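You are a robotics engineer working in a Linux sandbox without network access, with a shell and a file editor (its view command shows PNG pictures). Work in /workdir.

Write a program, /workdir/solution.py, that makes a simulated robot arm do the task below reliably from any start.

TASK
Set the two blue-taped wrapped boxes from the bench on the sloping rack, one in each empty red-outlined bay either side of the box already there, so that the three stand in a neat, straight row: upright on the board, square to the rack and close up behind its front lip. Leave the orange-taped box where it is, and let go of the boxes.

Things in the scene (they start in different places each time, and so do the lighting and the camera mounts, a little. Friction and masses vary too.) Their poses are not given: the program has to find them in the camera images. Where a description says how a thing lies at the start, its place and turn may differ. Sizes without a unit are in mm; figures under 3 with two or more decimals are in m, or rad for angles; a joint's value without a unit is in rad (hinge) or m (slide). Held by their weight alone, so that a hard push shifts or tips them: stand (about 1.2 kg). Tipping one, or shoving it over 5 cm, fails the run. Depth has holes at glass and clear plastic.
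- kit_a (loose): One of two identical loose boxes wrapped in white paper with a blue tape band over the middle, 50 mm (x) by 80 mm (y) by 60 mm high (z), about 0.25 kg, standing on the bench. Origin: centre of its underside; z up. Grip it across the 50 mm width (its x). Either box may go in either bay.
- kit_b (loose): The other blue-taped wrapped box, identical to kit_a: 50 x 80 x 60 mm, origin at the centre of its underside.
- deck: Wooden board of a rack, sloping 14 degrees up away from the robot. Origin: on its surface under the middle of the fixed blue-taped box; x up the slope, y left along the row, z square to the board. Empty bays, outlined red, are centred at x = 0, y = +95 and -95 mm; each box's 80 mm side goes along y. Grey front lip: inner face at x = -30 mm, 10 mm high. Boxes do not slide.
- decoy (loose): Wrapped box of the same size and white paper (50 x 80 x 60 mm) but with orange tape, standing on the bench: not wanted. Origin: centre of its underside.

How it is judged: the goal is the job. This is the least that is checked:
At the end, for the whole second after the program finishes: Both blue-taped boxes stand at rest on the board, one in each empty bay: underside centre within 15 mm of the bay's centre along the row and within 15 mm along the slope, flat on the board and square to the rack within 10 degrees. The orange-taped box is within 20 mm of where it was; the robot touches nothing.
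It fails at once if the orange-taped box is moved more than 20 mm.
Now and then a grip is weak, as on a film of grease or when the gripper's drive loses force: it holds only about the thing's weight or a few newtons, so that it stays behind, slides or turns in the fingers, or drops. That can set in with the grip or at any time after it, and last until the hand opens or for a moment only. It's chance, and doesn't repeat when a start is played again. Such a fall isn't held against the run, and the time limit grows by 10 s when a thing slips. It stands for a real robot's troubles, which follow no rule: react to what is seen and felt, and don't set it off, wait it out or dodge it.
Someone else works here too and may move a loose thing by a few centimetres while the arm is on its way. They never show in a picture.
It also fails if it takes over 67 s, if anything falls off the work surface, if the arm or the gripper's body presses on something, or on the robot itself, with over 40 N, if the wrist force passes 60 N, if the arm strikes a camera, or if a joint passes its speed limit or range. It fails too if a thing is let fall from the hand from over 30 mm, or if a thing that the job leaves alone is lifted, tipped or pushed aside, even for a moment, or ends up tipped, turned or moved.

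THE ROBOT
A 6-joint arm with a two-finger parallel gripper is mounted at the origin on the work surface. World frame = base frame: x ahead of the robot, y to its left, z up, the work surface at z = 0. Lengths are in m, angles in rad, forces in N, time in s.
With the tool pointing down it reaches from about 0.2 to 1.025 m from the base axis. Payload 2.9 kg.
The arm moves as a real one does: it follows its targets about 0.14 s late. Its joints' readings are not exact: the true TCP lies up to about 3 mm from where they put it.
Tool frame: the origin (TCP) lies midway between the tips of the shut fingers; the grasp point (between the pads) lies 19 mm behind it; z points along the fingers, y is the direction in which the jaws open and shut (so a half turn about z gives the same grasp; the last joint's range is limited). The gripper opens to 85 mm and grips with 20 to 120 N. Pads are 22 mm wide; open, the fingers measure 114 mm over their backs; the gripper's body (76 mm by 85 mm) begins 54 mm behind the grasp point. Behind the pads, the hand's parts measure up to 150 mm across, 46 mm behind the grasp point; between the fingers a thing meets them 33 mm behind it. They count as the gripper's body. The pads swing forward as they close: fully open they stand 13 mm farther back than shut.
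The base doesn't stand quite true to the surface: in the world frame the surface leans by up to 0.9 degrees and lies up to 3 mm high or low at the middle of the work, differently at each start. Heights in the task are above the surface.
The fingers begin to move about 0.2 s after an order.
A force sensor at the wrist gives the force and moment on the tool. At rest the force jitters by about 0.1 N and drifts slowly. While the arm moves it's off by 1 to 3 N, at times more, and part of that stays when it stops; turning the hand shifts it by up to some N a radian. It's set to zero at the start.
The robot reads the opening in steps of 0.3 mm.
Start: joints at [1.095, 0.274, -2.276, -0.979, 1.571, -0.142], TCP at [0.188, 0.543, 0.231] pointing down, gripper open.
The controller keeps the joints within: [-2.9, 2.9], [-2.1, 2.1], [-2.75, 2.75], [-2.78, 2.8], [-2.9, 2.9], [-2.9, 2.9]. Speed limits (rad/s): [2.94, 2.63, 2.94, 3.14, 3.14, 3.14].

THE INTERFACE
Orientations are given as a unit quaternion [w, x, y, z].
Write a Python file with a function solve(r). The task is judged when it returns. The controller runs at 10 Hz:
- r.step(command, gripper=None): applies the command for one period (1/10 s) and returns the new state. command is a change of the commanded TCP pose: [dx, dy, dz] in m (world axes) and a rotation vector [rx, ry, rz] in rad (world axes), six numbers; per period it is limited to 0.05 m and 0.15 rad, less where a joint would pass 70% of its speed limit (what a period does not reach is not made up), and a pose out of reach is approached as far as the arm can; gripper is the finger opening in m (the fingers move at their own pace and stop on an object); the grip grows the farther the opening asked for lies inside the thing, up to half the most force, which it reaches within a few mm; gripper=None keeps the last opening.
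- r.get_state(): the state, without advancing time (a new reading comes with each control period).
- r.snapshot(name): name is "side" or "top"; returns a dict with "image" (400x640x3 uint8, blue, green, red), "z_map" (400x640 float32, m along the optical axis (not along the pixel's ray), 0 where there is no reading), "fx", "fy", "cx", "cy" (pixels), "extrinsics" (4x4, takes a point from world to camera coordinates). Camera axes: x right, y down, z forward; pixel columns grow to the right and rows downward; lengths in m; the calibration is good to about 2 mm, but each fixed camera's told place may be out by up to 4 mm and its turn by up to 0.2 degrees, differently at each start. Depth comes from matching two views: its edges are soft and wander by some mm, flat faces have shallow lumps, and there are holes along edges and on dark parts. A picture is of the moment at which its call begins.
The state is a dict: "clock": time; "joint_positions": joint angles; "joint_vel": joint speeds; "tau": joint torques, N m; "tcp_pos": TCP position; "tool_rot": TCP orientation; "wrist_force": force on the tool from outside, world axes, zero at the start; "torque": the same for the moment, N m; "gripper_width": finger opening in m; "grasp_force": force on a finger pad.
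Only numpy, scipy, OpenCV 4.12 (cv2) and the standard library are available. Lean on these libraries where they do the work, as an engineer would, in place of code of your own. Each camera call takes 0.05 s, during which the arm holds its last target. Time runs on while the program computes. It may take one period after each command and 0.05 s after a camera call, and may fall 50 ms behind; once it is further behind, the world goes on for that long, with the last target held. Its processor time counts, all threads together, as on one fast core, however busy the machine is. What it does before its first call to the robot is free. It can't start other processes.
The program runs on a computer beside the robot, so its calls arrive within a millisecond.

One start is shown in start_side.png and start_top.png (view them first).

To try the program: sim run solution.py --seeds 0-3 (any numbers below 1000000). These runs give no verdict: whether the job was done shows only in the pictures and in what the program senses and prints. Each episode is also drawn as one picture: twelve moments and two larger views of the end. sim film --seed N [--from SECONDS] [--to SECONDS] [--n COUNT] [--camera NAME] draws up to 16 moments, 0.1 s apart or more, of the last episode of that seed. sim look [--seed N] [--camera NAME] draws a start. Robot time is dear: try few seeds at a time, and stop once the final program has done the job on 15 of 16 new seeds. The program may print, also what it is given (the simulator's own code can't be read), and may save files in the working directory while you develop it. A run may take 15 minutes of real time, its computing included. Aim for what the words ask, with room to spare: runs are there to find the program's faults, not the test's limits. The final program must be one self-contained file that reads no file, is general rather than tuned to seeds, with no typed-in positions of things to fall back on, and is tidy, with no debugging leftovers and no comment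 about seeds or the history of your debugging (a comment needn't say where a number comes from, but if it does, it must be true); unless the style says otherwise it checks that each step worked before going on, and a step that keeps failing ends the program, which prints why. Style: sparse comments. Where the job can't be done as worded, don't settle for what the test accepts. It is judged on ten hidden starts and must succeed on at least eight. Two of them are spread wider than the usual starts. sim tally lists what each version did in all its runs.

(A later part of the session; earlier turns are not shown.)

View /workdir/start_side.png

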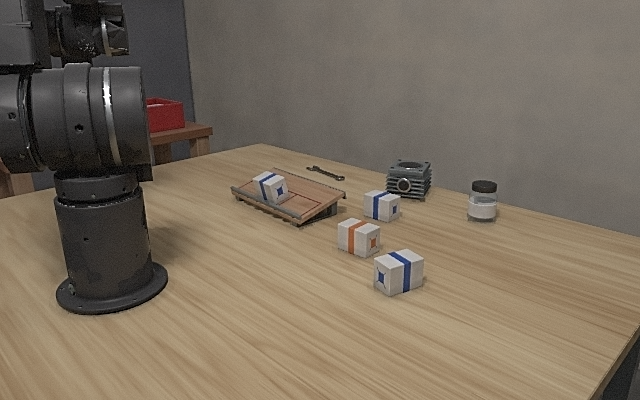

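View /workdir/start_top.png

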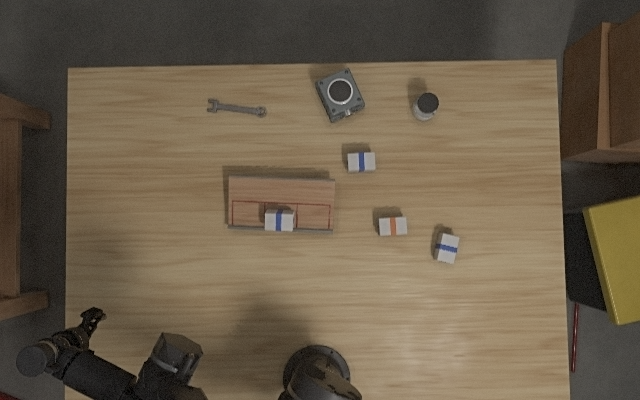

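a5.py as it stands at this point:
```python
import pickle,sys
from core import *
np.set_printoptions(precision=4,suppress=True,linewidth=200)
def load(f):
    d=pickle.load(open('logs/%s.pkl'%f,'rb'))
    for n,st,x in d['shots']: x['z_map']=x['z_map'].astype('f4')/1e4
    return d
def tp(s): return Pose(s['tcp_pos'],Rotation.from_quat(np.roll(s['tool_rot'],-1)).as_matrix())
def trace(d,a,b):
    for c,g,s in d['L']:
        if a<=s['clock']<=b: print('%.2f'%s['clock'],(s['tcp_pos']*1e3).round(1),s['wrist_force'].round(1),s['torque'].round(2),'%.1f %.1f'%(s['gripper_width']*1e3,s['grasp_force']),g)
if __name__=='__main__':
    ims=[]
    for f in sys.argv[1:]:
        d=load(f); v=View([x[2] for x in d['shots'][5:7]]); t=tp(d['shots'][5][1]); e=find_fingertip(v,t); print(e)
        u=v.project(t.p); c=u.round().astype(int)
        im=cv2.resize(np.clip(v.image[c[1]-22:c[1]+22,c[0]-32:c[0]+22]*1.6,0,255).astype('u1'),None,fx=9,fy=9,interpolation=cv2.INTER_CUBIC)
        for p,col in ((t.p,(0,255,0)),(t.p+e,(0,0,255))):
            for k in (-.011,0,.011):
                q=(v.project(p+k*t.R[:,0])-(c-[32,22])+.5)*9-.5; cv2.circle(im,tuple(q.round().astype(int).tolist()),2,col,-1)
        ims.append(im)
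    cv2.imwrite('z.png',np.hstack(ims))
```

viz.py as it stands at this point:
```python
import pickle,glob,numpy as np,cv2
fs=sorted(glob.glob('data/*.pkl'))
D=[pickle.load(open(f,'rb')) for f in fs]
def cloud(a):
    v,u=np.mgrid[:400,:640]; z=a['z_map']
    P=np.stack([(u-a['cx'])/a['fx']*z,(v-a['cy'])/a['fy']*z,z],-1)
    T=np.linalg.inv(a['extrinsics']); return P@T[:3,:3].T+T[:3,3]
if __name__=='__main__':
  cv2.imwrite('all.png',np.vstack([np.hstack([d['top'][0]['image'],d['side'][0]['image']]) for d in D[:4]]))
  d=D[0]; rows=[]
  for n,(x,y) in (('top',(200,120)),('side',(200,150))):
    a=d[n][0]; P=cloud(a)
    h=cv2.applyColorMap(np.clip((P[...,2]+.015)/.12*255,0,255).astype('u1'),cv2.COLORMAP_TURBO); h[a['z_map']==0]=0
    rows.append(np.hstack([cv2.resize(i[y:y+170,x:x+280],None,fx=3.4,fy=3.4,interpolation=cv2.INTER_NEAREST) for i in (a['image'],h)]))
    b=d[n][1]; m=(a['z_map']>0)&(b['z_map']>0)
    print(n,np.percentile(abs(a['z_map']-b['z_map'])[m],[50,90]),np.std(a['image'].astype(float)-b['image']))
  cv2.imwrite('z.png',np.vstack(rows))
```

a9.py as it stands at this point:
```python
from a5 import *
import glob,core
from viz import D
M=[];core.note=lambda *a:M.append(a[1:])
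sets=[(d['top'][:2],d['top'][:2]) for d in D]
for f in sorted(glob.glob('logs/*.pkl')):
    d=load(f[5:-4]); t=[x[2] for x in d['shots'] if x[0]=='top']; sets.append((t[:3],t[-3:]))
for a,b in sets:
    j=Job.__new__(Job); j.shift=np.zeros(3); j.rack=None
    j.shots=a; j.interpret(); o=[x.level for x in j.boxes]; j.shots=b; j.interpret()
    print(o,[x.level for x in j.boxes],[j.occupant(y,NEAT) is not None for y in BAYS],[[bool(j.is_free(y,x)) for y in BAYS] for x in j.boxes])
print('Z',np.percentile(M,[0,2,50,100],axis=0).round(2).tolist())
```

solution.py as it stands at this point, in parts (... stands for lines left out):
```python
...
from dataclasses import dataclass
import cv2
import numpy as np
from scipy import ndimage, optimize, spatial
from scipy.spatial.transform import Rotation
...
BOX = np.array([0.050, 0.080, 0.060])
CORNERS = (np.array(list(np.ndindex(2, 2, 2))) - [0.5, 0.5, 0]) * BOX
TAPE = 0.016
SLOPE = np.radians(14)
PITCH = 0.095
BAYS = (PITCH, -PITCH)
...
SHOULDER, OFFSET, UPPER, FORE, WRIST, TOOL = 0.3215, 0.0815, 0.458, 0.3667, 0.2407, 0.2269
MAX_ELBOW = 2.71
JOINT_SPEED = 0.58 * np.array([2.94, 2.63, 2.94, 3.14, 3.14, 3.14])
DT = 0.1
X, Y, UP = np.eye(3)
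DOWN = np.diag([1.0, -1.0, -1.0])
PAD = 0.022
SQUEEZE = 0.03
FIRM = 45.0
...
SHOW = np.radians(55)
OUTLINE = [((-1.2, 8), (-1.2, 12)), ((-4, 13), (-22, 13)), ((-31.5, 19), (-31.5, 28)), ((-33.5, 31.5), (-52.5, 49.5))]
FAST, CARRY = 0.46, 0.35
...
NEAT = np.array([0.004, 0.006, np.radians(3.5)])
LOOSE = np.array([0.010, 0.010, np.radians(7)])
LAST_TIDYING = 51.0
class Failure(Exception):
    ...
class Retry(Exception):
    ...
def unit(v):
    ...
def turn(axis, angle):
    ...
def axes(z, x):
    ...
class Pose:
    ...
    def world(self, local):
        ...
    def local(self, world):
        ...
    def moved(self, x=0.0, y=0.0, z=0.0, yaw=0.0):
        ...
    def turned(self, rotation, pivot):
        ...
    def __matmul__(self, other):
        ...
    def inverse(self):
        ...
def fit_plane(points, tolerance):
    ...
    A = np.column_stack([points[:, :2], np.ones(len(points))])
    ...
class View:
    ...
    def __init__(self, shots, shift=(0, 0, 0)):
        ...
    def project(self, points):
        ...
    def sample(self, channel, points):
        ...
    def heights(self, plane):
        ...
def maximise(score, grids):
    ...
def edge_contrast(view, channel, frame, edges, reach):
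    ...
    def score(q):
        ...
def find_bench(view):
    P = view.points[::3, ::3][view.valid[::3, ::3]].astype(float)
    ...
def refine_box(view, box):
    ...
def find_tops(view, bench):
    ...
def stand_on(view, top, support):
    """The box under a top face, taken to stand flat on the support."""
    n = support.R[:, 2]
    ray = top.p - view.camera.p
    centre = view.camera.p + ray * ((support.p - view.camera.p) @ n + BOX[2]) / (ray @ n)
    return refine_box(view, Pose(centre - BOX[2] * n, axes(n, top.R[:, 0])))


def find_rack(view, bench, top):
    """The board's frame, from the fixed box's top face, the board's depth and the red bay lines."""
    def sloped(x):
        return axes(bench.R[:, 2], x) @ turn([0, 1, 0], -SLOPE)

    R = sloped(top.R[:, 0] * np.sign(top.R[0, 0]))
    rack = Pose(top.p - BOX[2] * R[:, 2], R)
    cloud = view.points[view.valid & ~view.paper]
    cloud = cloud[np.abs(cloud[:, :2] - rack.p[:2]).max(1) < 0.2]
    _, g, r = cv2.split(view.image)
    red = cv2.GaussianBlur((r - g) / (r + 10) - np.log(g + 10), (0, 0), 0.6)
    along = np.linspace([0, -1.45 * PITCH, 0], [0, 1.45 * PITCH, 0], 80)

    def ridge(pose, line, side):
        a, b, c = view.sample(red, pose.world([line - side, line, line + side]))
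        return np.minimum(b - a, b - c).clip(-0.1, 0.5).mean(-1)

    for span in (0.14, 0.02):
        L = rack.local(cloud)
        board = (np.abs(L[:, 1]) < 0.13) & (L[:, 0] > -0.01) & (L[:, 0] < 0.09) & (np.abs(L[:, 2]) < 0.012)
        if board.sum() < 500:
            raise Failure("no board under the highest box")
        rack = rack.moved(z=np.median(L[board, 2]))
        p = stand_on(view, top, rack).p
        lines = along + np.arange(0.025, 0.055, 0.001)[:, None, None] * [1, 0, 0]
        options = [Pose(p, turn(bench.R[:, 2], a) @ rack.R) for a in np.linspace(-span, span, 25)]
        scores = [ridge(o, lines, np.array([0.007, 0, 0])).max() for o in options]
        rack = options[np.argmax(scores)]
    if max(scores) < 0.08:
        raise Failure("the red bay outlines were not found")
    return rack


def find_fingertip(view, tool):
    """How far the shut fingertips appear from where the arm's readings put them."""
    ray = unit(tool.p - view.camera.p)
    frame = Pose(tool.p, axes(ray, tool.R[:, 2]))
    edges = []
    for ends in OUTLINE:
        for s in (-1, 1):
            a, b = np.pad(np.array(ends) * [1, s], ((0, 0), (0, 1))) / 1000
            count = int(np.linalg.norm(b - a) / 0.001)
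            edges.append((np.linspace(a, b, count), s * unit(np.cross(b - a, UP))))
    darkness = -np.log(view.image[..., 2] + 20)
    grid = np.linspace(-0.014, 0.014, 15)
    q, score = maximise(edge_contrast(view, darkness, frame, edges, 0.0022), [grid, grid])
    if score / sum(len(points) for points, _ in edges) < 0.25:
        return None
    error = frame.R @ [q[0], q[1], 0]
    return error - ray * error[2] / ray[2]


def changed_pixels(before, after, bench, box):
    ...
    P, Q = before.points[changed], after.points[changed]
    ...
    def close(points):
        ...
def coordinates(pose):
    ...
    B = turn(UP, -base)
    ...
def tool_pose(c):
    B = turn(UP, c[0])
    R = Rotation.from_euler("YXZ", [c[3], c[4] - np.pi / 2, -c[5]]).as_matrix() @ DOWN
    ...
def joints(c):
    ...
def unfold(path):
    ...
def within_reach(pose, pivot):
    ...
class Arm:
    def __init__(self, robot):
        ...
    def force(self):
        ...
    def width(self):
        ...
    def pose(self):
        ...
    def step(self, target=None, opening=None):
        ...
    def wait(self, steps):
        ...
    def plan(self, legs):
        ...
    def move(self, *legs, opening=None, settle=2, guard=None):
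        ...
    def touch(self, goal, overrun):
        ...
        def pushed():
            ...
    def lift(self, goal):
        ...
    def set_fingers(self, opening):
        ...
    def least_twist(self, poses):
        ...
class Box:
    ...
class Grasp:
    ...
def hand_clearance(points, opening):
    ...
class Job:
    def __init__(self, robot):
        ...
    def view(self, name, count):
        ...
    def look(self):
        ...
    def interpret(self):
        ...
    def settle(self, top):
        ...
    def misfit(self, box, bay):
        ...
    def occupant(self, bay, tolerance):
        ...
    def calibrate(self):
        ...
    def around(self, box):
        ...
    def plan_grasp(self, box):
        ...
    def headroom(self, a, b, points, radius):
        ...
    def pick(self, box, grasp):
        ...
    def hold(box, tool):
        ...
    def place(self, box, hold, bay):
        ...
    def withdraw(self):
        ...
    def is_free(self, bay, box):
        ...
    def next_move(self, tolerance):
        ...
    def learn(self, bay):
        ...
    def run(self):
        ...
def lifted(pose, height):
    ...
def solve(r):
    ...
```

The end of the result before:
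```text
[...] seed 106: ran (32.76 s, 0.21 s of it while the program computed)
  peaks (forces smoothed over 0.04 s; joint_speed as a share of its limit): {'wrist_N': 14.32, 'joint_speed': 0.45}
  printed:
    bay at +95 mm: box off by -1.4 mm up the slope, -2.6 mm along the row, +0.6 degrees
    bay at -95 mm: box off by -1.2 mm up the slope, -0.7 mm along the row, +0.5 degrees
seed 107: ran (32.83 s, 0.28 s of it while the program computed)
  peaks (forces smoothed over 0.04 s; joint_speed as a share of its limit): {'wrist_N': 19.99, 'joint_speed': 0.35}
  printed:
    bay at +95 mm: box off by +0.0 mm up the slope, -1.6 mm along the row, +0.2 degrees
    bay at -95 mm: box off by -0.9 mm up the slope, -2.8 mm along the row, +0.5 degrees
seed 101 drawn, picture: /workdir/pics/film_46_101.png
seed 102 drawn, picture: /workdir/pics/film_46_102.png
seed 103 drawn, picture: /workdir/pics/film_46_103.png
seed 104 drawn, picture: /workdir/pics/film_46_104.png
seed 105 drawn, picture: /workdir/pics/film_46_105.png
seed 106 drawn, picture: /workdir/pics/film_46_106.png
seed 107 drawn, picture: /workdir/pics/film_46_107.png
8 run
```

```bash
cd /workdir; cat core.py dbg.py > dev.py; sim run dev.py --seeds 100 | tee o.txt; f=$(grep -o 'logs/[0-9]*' o.txt | cut -d/ -f2); cat > a10.py <<E
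from a5 import *
import core; core.note=lambda *a:print(*a)
d=load($f); v=View([x[2] for x in d['shots'][2:5]]); b=find_bench(v); t=find_tops(v,b); print([(x.p,x.R[:,0],x.R[:,2]) for x in t])
_, g, r = cv2.split(v.image); red = cv2.GaussianBlur((r - g) / (r + 10) - np.log(g + 10), (0, 0), 0.6)
rr=cv2.cvtColor(np.clip((red+5.2)*200,0,255).astype('u1'),cv2.COLOR_GRAY2BGR)
cv2.imwrite('z.png',cv2.resize(np.hstack([v.image.astype('u1')[50:280,160:480],rr[50:280,160:480]]),None,fx=3,fy=3,interpolation=cv2.INTER_CUBIC))
E
python3 a10.py
```

View /workdir/z.png

```text
seed 100: ran (1.6 s, 0.05 s of it while the program computed)
  peaks (forces smoothed over 0.04 s; joint_speed as a share of its limit): {'wrist_N': 0.02, 'joint_speed': 0.0}
  printed:
      [0.2] tape 116 403 1.7661538 6.274773315710435
      [0.2] tape 108 399 2.2982457 9.242376343775508
      [0.2] tape 94 392 2.1637428 6.89058608915366
    Stopped: the red bay outlines were not found
      log /workdir/logs/18604.pkl
      weak [] 0
1 run
tape 116 403 1.7661538 6.2796327447327664
tape 108 399 2.2982457 9.241316252565806
tape 94 392 2.1637428 6.890721447809144
[(array([0.4591, 0.2477, 0.0951]), array([-0.9622,  0.203 , -0.1815]), array([-0.1599,  0.118 ,  0.98  ])), (array([ 0.369 , -0.422 ,  0.0605]), array([0.4232, 0.9031, 0.0733]), array([-0.0453, -0.0598,  0.9972])), (array([ 0.4112, -0.106 ,  0.059 ]), array([-0.9346, -0.3335, -0.1235]), array([-0.091 , -0.1112,  0.9896]))]
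```

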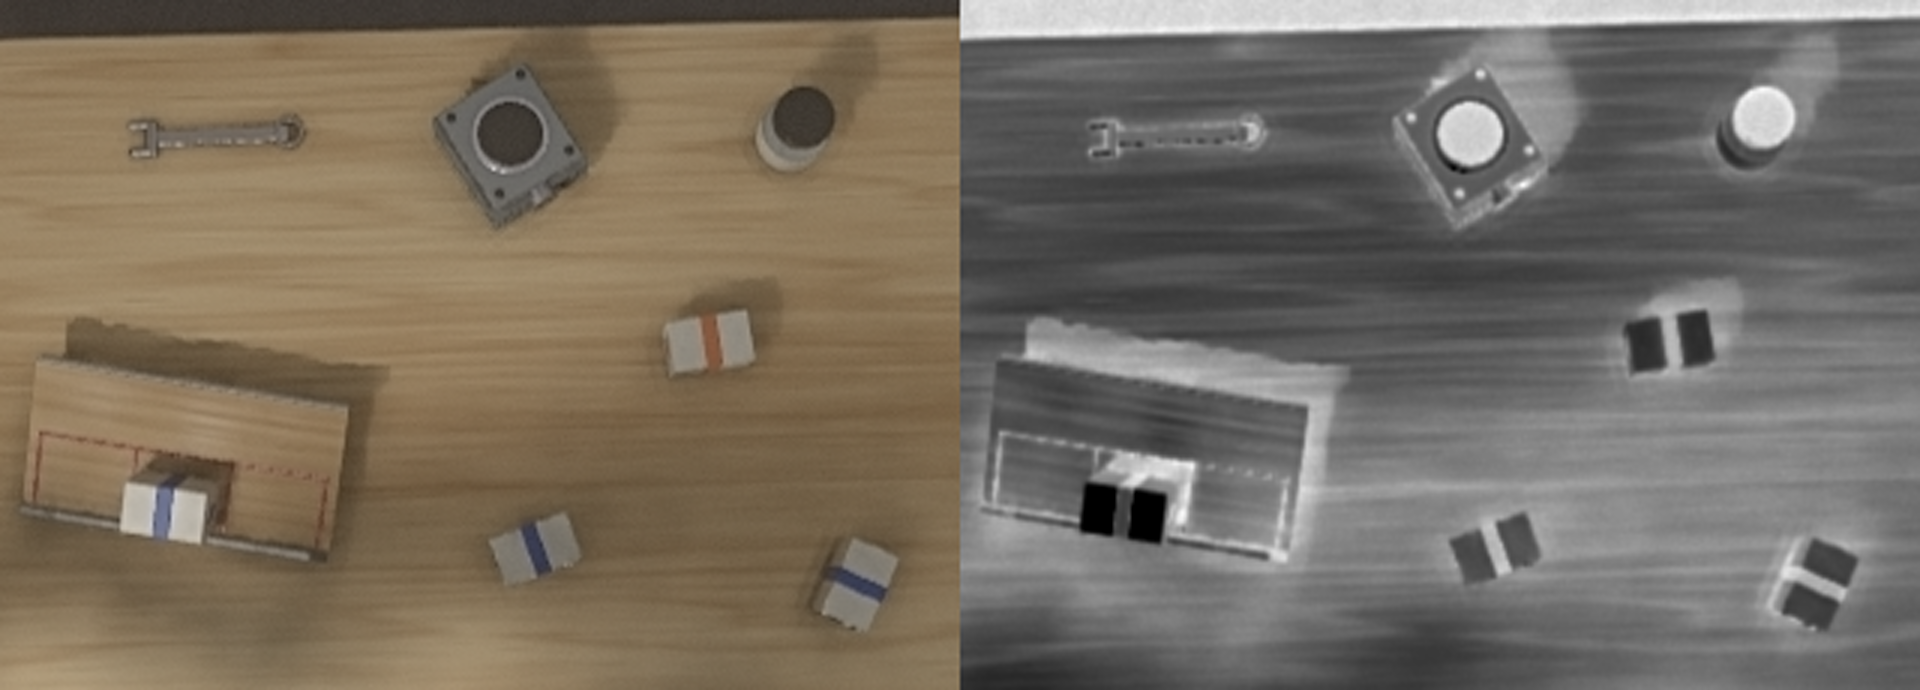

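```bash
cd /workdir; python3 - <<'E'
s=open('core.py').read()
i=s.index("def find_rack"); j=s.index("def find_fingertip")
s=s[:i]+'''def find_rack(view, bench, top):
    """The board's frame, from the fixed box and the board's depth."""
    cloud = view.points[view.valid & ~view.paper]
    cloud = cloud[np.abs(cloud[:, :2] - top.p[:2]).max(1) < 0.2]
    box = top.moved(z=-BOX[2])
    for _ in range(2):
        row = box.R[:, 1] * np.sign(box.R[1, 1])
        R = axes(bench.R[:, 2], np.cross(row, bench.R[:, 2])) @ turn(Y, -SLOPE)
        rack = Pose(box.world(BOX[2] * UP) - BOX[2] * R[:, 2], R)
        x, y, z = rack.local(cloud).T
        board = (np.abs(y) < 0.13) & (x > -0.01) & (x < 0.09) & (np.abs(z) < 0.012)
        if board.sum() < 500:
            raise Failure("no board under the highest box")
        rack = rack.moved(z=np.median(z[board]))
        box = stand_on(view, top, rack)
    return square_to_bays(view, bench, Pose(box.p, rack.R))


def square_to_bays(view, bench, rack):
    """Trims the rack's turn on the long red line behind the bays, unless glare hides it."""
    _, g, r = cv2.split(view.image)
    red = cv2.GaussianBlur((r - g) / (r + 10) - np.log(g + 10), (0, 0), 0.6)
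    lines = np.linspace(-1.45 * PITCH * Y, 1.45 * PITCH * Y, 80) + np.arange(0.03, 0.055, 0.001)[:, None, None] * X

    def ridge(pose):
        a, b, c = view.sample(red, pose.world([lines - 0.007 * X, lines, lines + 0.007 * X]))
        return np.minimum(b - a, b - c).clip(-0.1, 0.5).mean(-1).max()

    best = max((rack.turned(turn(bench.R[:, 2], a), rack.p) for a in np.linspace(-0.03, 0.03, 31)), key=ridge)
    return best if ridge(best) > 0.05 else rack


'''+s[j:]
open('core.py','w').write(s)
import re
open('solution.py','w').write(re.sub(r"(?m)^ *note\(.*\n","",s))
E
cat > a11.py <<'E'
from a5 import load
import solution as S, vis, glob, numpy as np
from viz import D
sets=[d['top'][:2] for d in D]+[[x[2] for x in load(f[5:-4])['shots'] if x[0]=='top'][:3] for f in glob.glob('logs/*.pkl')]
o=[]
for sh in sets:
    v=S.View(sh); b=S.find_bench(v); t=max(S.find_tops(v,b),key=lambda t:t.p[2]); r=S.find_rack(v,b,t); bx=S.stand_on(v,t,r)
    o.append([round(57.3*(r.R[:,0]@bx.R[:,1]),1),round(b.local(r.p)[2]*1e3,1)])
print(np.array(o).T.tolist())
E
python3 a11.py
cat > lip.py <<'E'
_place=Job.place; _n=[0]
def place(self,box,hold,bay):
    _n[0]+=1; t=self.trim
    if _n[0]==1: self.trim=-0.011
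    _place(self,box,hold,bay); self.trim=t
Job.place=place
E
cat core.py dbg.py lip.py > dev2.py; sim run dev2.py --seeds 100 | grep -v tape
```

```text
[[0.8, 0.1, -0.1, 0.2, 0.1, 0.4, -0.0, 0.4, -0.1, -0.1, 0.3, 0.1, -0.0, 0.7, 0.7, 0.1, -0.4, 0.1, -0.3, 0.5, -0.2, 1.7, 0.7, 0.9, 0.3], [35.8, 37.0, 35.9, 36.4, 35.3, 36.8, 35.5, 36.6, 37.8, 35.6, 36.9, 36.7, 36.1, 36.1, 36.2, 36.8, 36.3, 36.8, 36.4, 36.4, 35.5, 36.7, 36.1, 36.0, 37.3]]
seed 100: ran (40.64 s, 0.34 s of it while the program computed)
  peaks (forces smoothed over 0.04 s; joint_speed as a share of its limit): {'wrist_N': 26.31, 'joint_speed': 0.49}
  printed:
      [2.8] hand [0.0066 0.0019] 0.707400359605488
      [2.9] move [ 0.372  -0.4142  0.0027] True [ 0.   -0.    0.02] 0.078 1.0 0.095 [0.0028 0.0062 0.    ]
      [13.6] touch [0.0011 0.0008 0.0122]
      [15.9] move [0.4713 0.3436 0.0367] False [0.   0.   0.02] 0.078 0.008 0.095 [0.0028 0.0062 0.    ]
      [24.0] touch [0.0006 0.0007 0.0022]
      [26.4] move [ 0.4136 -0.0997  0.0013] True [ 0.   -0.    0.02] 0.078 1.0 -0.095 [0.0028 0.0062 0.    ]
      [36.6] touch [0.0006 0.0004 0.0016]
    bay at +95 mm: box off by -0.5 mm up the slope, +4.4 mm along the row, -1.4 degrees
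    bay at -95 mm: box off by +3.8 mm up the slope, -1.6 mm along the row, -0.6 degrees
      log /workdir/logs/18604.pkl
      weak [] 0
seed 100 drawn, picture: /workdir/pics/film_48_100.png
1 run
```

```bash
cd /workdir; sed -i 's/np.linspace(-0.03, 0.03, 31)/np.linspace(-0.06, 0.06, 61)/' core.py solution.py; python3 a11.py; sim run solution.py --seeds 200-207 | grep -v drawn
```

```text
[[0.8, 0.1, -0.1, 0.2, 0.1, 0.4, -0.0, 0.4, -0.1, -0.1, 0.3, 0.1, -0.0, 0.7, 0.7, 0.1, -0.4, 0.1, -0.3, 0.5, -0.2, 1.7, 0.7, 0.9, 0.3], [35.8, 37.0, 35.9, 36.4, 35.3, 36.8, 35.5, 36.6, 37.8, 35.6, 36.9, 36.7, 36.1, 36.1, 36.2, 36.8, 36.3, 36.8, 36.4, 36.4, 35.5, 36.7, 36.1, 36.0, 37.3]]
seed 200: ran (31.66 s, 0.21 s of it while the program computed)
  peaks (forces smoothed over 0.04 s; joint_speed as a share of its limit): {'wrist_N': 13.37, 'joint_speed': 0.54}
  printed:
    bay at +95 mm: box off by -1.6 mm up the slope, -0.4 mm along the row, -0.3 degrees
    bay at -95 mm: box off by -0.9 mm up the slope, -1.6 mm along the row, +0.2 degrees
seed 201: ran (43.41 s, 0.31 s of it while the program computed)
  peaks (forces smoothed over 0.04 s; joint_speed as a share of its limit): {'wrist_N': 37.23, 'joint_speed': 0.41}
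  printed:
    6.3 s: the grip is weak; setting the box down to grip it again
    bay at +95 mm: box off by +1.4 mm up the slope, +0.6 mm along the row, -0.4 degrees
    bay at -95 mm: box off by -0.0 mm up the slope, +0.5 mm along the row, -0.2 degrees
seed 202: ran (32.9 s, 0.05 s of it while the program computed)
  peaks (forces smoothed over 0.04 s; joint_speed as a share of its limit): {'wrist_N': 17.48, 'joint_speed': 0.39}
  printed:
    bay at +95 mm: box off by +0.1 mm up the slope, -1.0 mm along the row, -0.5 degrees
    bay at -95 mm: box off by +0.4 mm up the slope, -3.2 mm along the row, -0.4 degrees
seed 203: ran (32.59 s, 0.24 s of it while the program computed)
  peaks (forces smoothed over 0.04 s; joint_speed as a share of its limit): {'wrist_N': 16.86, 'joint_speed': 0.46}; upsets: ['kit_a was moved 23 mm at 4.8 s']
  printed:
    bay at +95 mm: box off by -0.3 mm up the slope, +0.4 mm along the row, -0.1 degrees
    bay at -95 mm: box off by -0.4 mm up the slope, -1.3 mm along the row, +0.7 degrees
seed 204: ran (32.12 s, 0.28 s of it while the program computed)
  peaks (forces smoothed over 0.04 s; joint_speed as a share of its limit): {'wrist_N': 13.06, 'joint_speed': 0.38}
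  printed:
    bay at +95 mm: box off by +1.0 mm up the slope, -1.4 mm along the row, +0.0 degrees
    bay at -95 mm: box off by +0.4 mm up the slope, -0.9 mm along the row, -0.0 degrees
seed 205: ran (32.62 s, 0.07 s of it while the program computed)
  peaks (forces smoothed over 0.04 s; joint_speed as a share of its limit): {'wrist_N': 14.08, 'joint_speed': 0.45}; upsets: ['kit_a was moved 21 mm at 2.2 s']
  printed:
    bay at +95 mm: box off by +1.8 mm up the slope, -0.2 mm along the row, -0.1 degrees
    bay at -95 mm: box off by +1.1 mm up the slope, -0.7 mm along the row, -0.2 degrees
seed 206: ran (32.61 s, 0.16 s of it while the program computed)
  peaks (forces smoothed over 0.04 s; joint_speed as a share of its limit): {'wrist_N': 17.54, 'joint_speed': 0.3}; upsets: ['kit_a was moved 22 mm at 3.8 s']
  printed:
    bay at +95 mm: box off by -3.0 mm up the slope, +0.3 mm along the row, -0.4 degrees
    bay at -95 mm: box off by -1.6 mm up the slope, +0.2 mm along the row, -0.2 degrees
seed 207: ran (31.23 s, 0.18 s of it while the program computed)
  peaks (forces smoothed over 0.04 s; joint_speed as a share of its limit): {'wrist_N': 13.88, 'joint_speed': 0.26}; upsets: ['kit_a was moved 16 mm at 2.1 s']
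  printed:
    bay at +95 mm: box off by -0.0 mm up the slope, -0.5 mm along the row, -1.4 degrees
    bay at -95 mm: box off by -0.0 mm up the slope, -0.5 mm along the row, +0.2 degrees
8 run
```

```bash
cd /workdir; sim run solution.py --seeds 208-215 | grep -v drawn; sim tally; python3 - <<'E'
import cv2,glob,os,numpy as np
ims=[]
for s in range(200,216):
    f=max(glob.glob(f'pics/film_*_{s}.png'),key=os.path.getmtime); im=cv2.imread(f)
    t=cv2.resize(im[740:1000,90:470],None,fx=1.25,fy=1.25,interpolation=cv2.INTER_CUBIC); cv2.putText(t,str(s),(5,20),0,.7,(0,255,255),2); ims.append(t)
cv2.imwrite('z.png',np.vstack([np.hstack(ims[i:i+4]) for i in range(0,16,4)]))
E
```

View /workdir/z.png

```text
seed 208: ran (32.47 s, 0.22 s of it while the program computed)
  peaks (forces smoothed over 0.04 s; joint_speed as a share of its limit): {'wrist_N': 12.28, 'joint_speed': 0.34}
  printed:
    bay at +95 mm: box off by -1.7 mm up the slope, +0.8 mm along the row, +0.5 degrees
    bay at -95 mm: box off by -2.6 mm up the slope, -0.3 mm along the row, +0.5 degrees
seed 209: ran (31.11 s, 0.26 s of it while the program computed)
  peaks (forces smoothed over 0.04 s; joint_speed as a share of its limit): {'wrist_N': 18.87, 'joint_speed': 0.41}
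  printed:
    bay at +95 mm: box off by +0.8 mm up the slope, -0.6 mm along the row, -0.4 degrees
    bay at -95 mm: box off by +0.3 mm up the slope, -0.9 mm along the row, -0.1 degrees
seed 210: ran (32.68 s, 0.23 s of it while the program computed)
  peaks (forces smoothed over 0.04 s; joint_speed as a share of its limit): {'wrist_N': 20.94, 'joint_speed': 0.47}; upsets: ['kit_a was moved 23 mm at 3.6 s']
  printed:
    bay at +95 mm: box off by -1.8 mm up the slope, +0.3 mm along the row, +0.0 degrees
    bay at -95 mm: box off by -2.4 mm up the slope, -0.3 mm along the row, +0.6 degrees
seed 211: ran (30.92 s, 0.27 s of it while the program computed)
  peaks (forces smoothed over 0.04 s; joint_speed as a share of its limit): {'wrist_N': 17.67, 'joint_speed': 0.3}; upsets: ['kit_a was moved 22 mm at 3.1 s']
  printed:
    bay at +95 mm: box off by -0.3 mm up the slope, +0.1 mm along the row, -0.3 degrees
    bay at -95 mm: box off by -1.4 mm up the slope, +0.9 mm along the row, +0.6 degrees
seed 212: ran (33.46 s, 0.31 s of it while the program computed)
  peaks (forces smoothed over 0.04 s; joint_speed as a share of its limit): {'wrist_N': 36.07, 'joint_speed': 0.36}
  printed:
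    7.0 s: the grip is weak; setting the box down to grip it again
    bay at +95 mm: box off by +0.9 mm up the slope, -0.7 mm along the row, +0.7 degrees
    bay at -95 mm: box off by +0.5 mm up the slope, +0.2 mm along the row, +0.7 degrees
seed 213: ran (31.87 s, 0.22 s of it while the program computed)
  peaks (forces smoothed over 0.04 s; joint_speed as a share of its limit): {'wrist_N': 18.25, 'joint_speed': 0.46}
  printed:
    bay at +95 mm: box off by +1.3 mm up the slope, -4.3 mm along the row, -0.9 degrees
    bay at -95 mm: box off by +0.7 mm up the slope, +0.7 mm along the row, -0.5 degrees
seed 214: ran (29.64 s, 0.29 s of it while the program computed)
  peaks (forces smoothed over 0.04 s; joint_speed as a share of its limit): {'wrist_N': 16.91, 'joint_speed': 0.46}; upsets: ['kit_a was moved 24 mm at 2.1 s']
  printed:
    bay at +95 mm: box off by -1.1 mm up the slope, -0.1 mm along the row, -0.3 degrees
    bay at -95 mm: box off by -1.1 mm up the slope, +0.0 mm along the row, +0.4 degrees
seed 215: ran (31.09 s, 0.24 s of it while the program computed)
  peaks (forces smoothed over 0.04 s; joint_speed as a share of its limit): {'wrist_N': 19.76, 'joint_speed': 0.43}; upsets: ['kit_a was moved 25 mm at 2.1 s']
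  printed:
    bay at +95 mm: box off by -0.3 mm up the slope, -3.0 mm along the row, -0.4 degrees
    bay at -95 mm: box off by -0.4 mm up the slope, +0.8 mm along the row, +0.0 degrees
8 run
version 1, probe.py: 6 runs, on seeds 0-5; peak wrist force 0 N, highest fall 0 mm, largest shift of a thing to be left alone 0 mm
version 2, probe2.py: 1 runs, on seeds 2; peak wrist force 5 N, highest fall 0 mm, largest shift of a thing to be left alone 0 mm
version 3, probe.py: 16 runs, on seeds 10-25; peak wrist force 0 N, highest fall 0 mm, largest shift of a thing to be left alone 0 mm
version 4, dev.py: 1 runs, on seeds 2; peak wrist force 26 N, highest fall 0 mm, largest shift of a thing to be left alone 0 mm
version 5, dev.py: 4 runs, on seeds 10-13; peak wrist force 31 N, highest fall 0 mm, largest shift of a thing to be left alone 0 mm
version 6, dev.py: 8 runs, on seeds 14-21; peak wrist force 67 N, highest fall 0 mm, largest shift of a thing to be left alone 0 mm
version 7, dev2.py: 1 runs, on seeds 14; peak wrist force 40 N, highest fall 2 mm, largest shift of a thing to be left alone 0 mm
version 8, dev.py: 1 runs, on seeds 17; peak wrist force 16 N, highest fall 0 mm, largest shift of a thing to be left alone 0 mm
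version 9, solution.py: 8 runs, on seeds 100-107; peak wrist force 22 N, highest fall 0 mm, largest shift of a thing to be left alone 0 mm
version 10, dev.py: 1 runs, on seeds 100; peak wrist force 0 N, highest fall 0 mm, largest shift of a thing to be left alone 0 mm
version 11, dev2.py: 1 runs, on seeds 100; peak wrist force 26 N, highest fall 1 mm, largest shift of a thing to be left alone 0 mm
version 12, solution.py as it stands: 16 runs, on seeds 200-215; peak wrist force 37 N, highest fall 1 mm, largest shift of a thing to be left alone 0 mm
```

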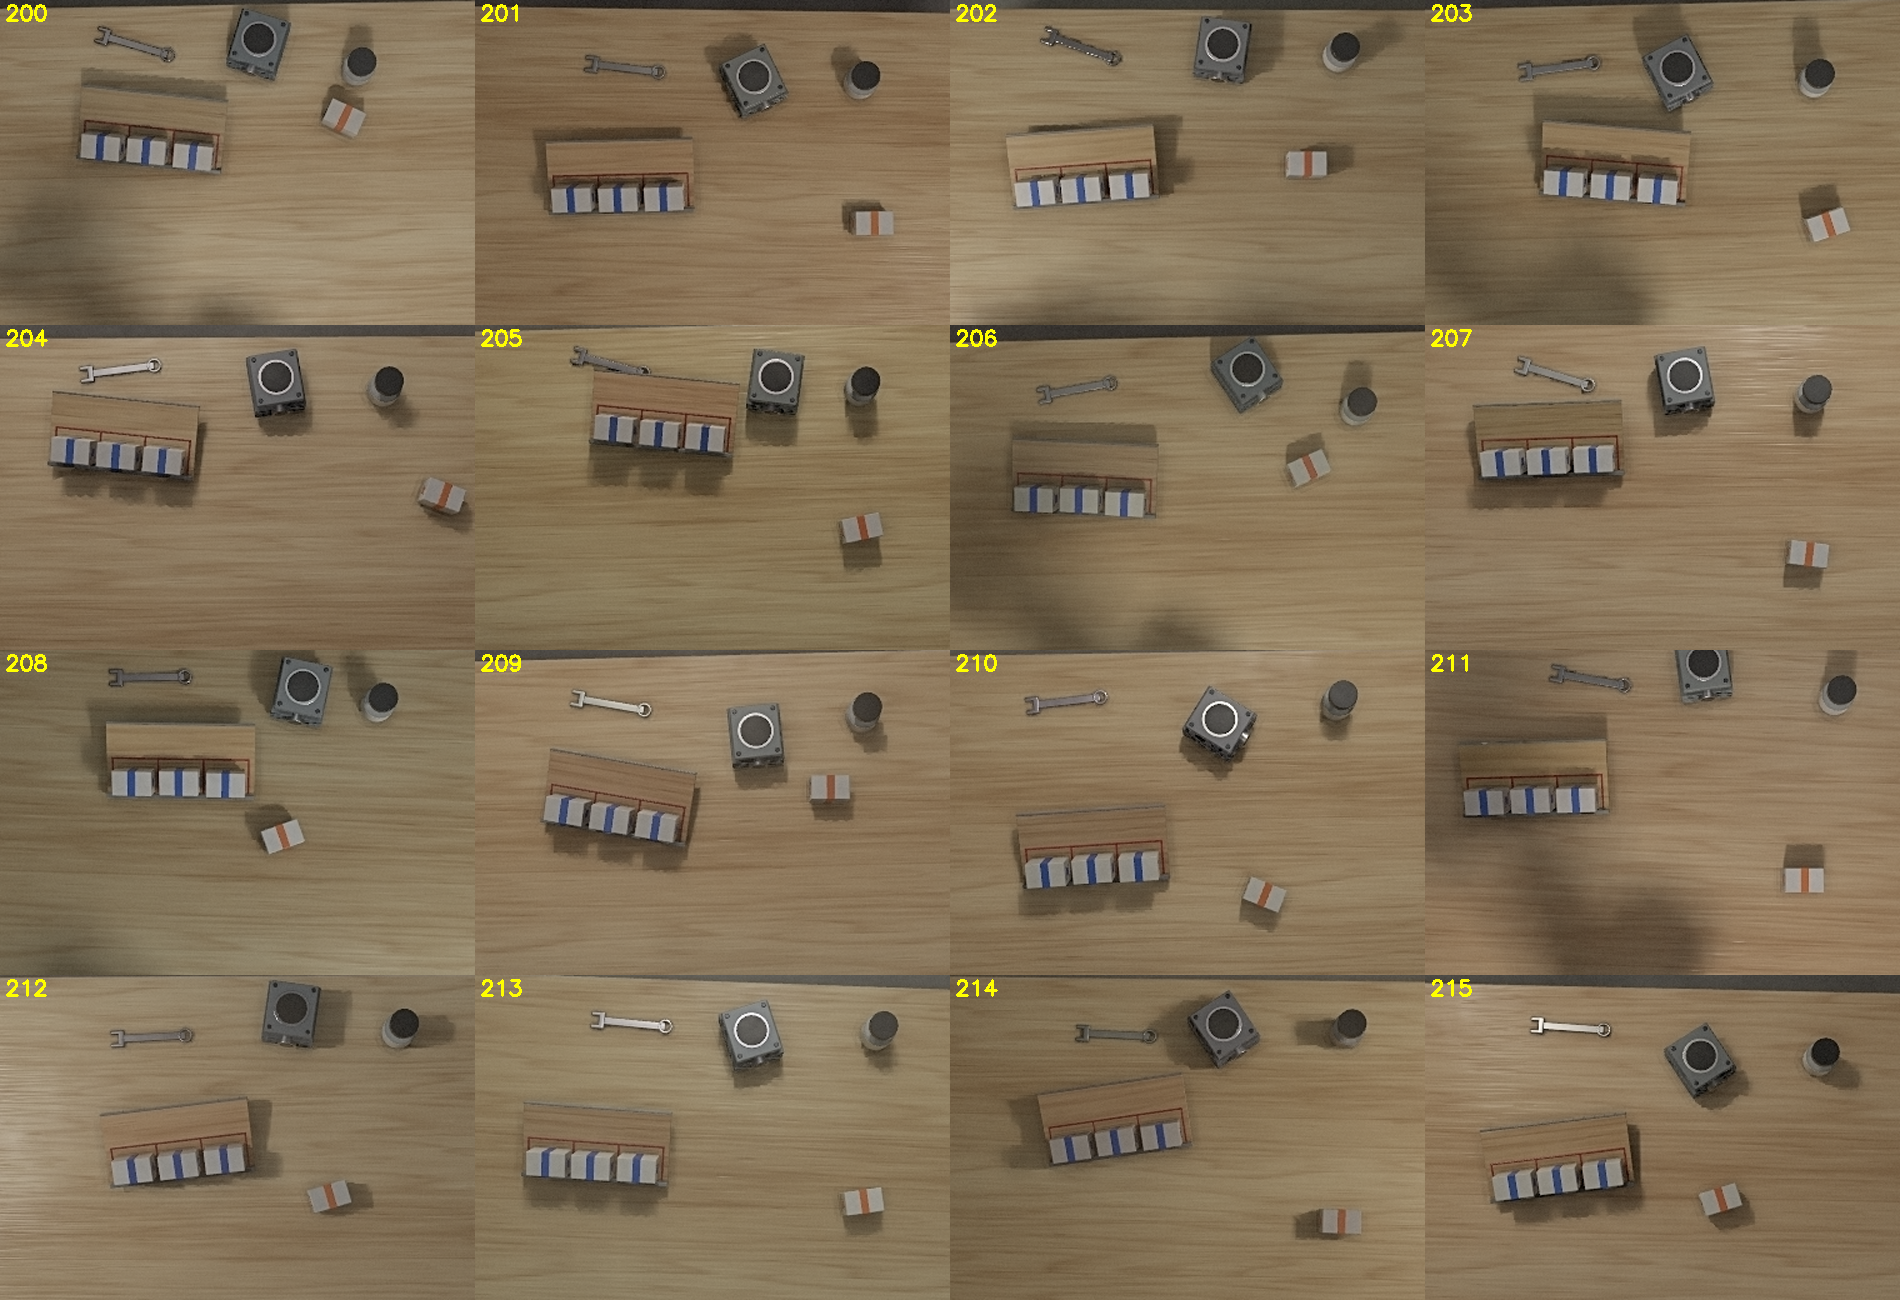

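```bash
cd /workdir; grep -nE "note\(|snap\(|open\(|pickle|seed|DEBUG" solution.py; wc -l solution.py; rm -rf logs d2 data a[0-9]*.py dev*.py dbg.py near.py lip.py probe*.py vis.py viz.py core.py o.txt z.png all.png __pycache__; ls; sim tally | tail -1
```

```text
714 solution.py
pics
solution.py
start_side.png
start_top.png
version 12, solution.py as it stands: 16 runs, on seeds 200-215; peak wrist force 37 N, highest fall 1 mm, largest shift of a thing to be left alone 0 mm
```

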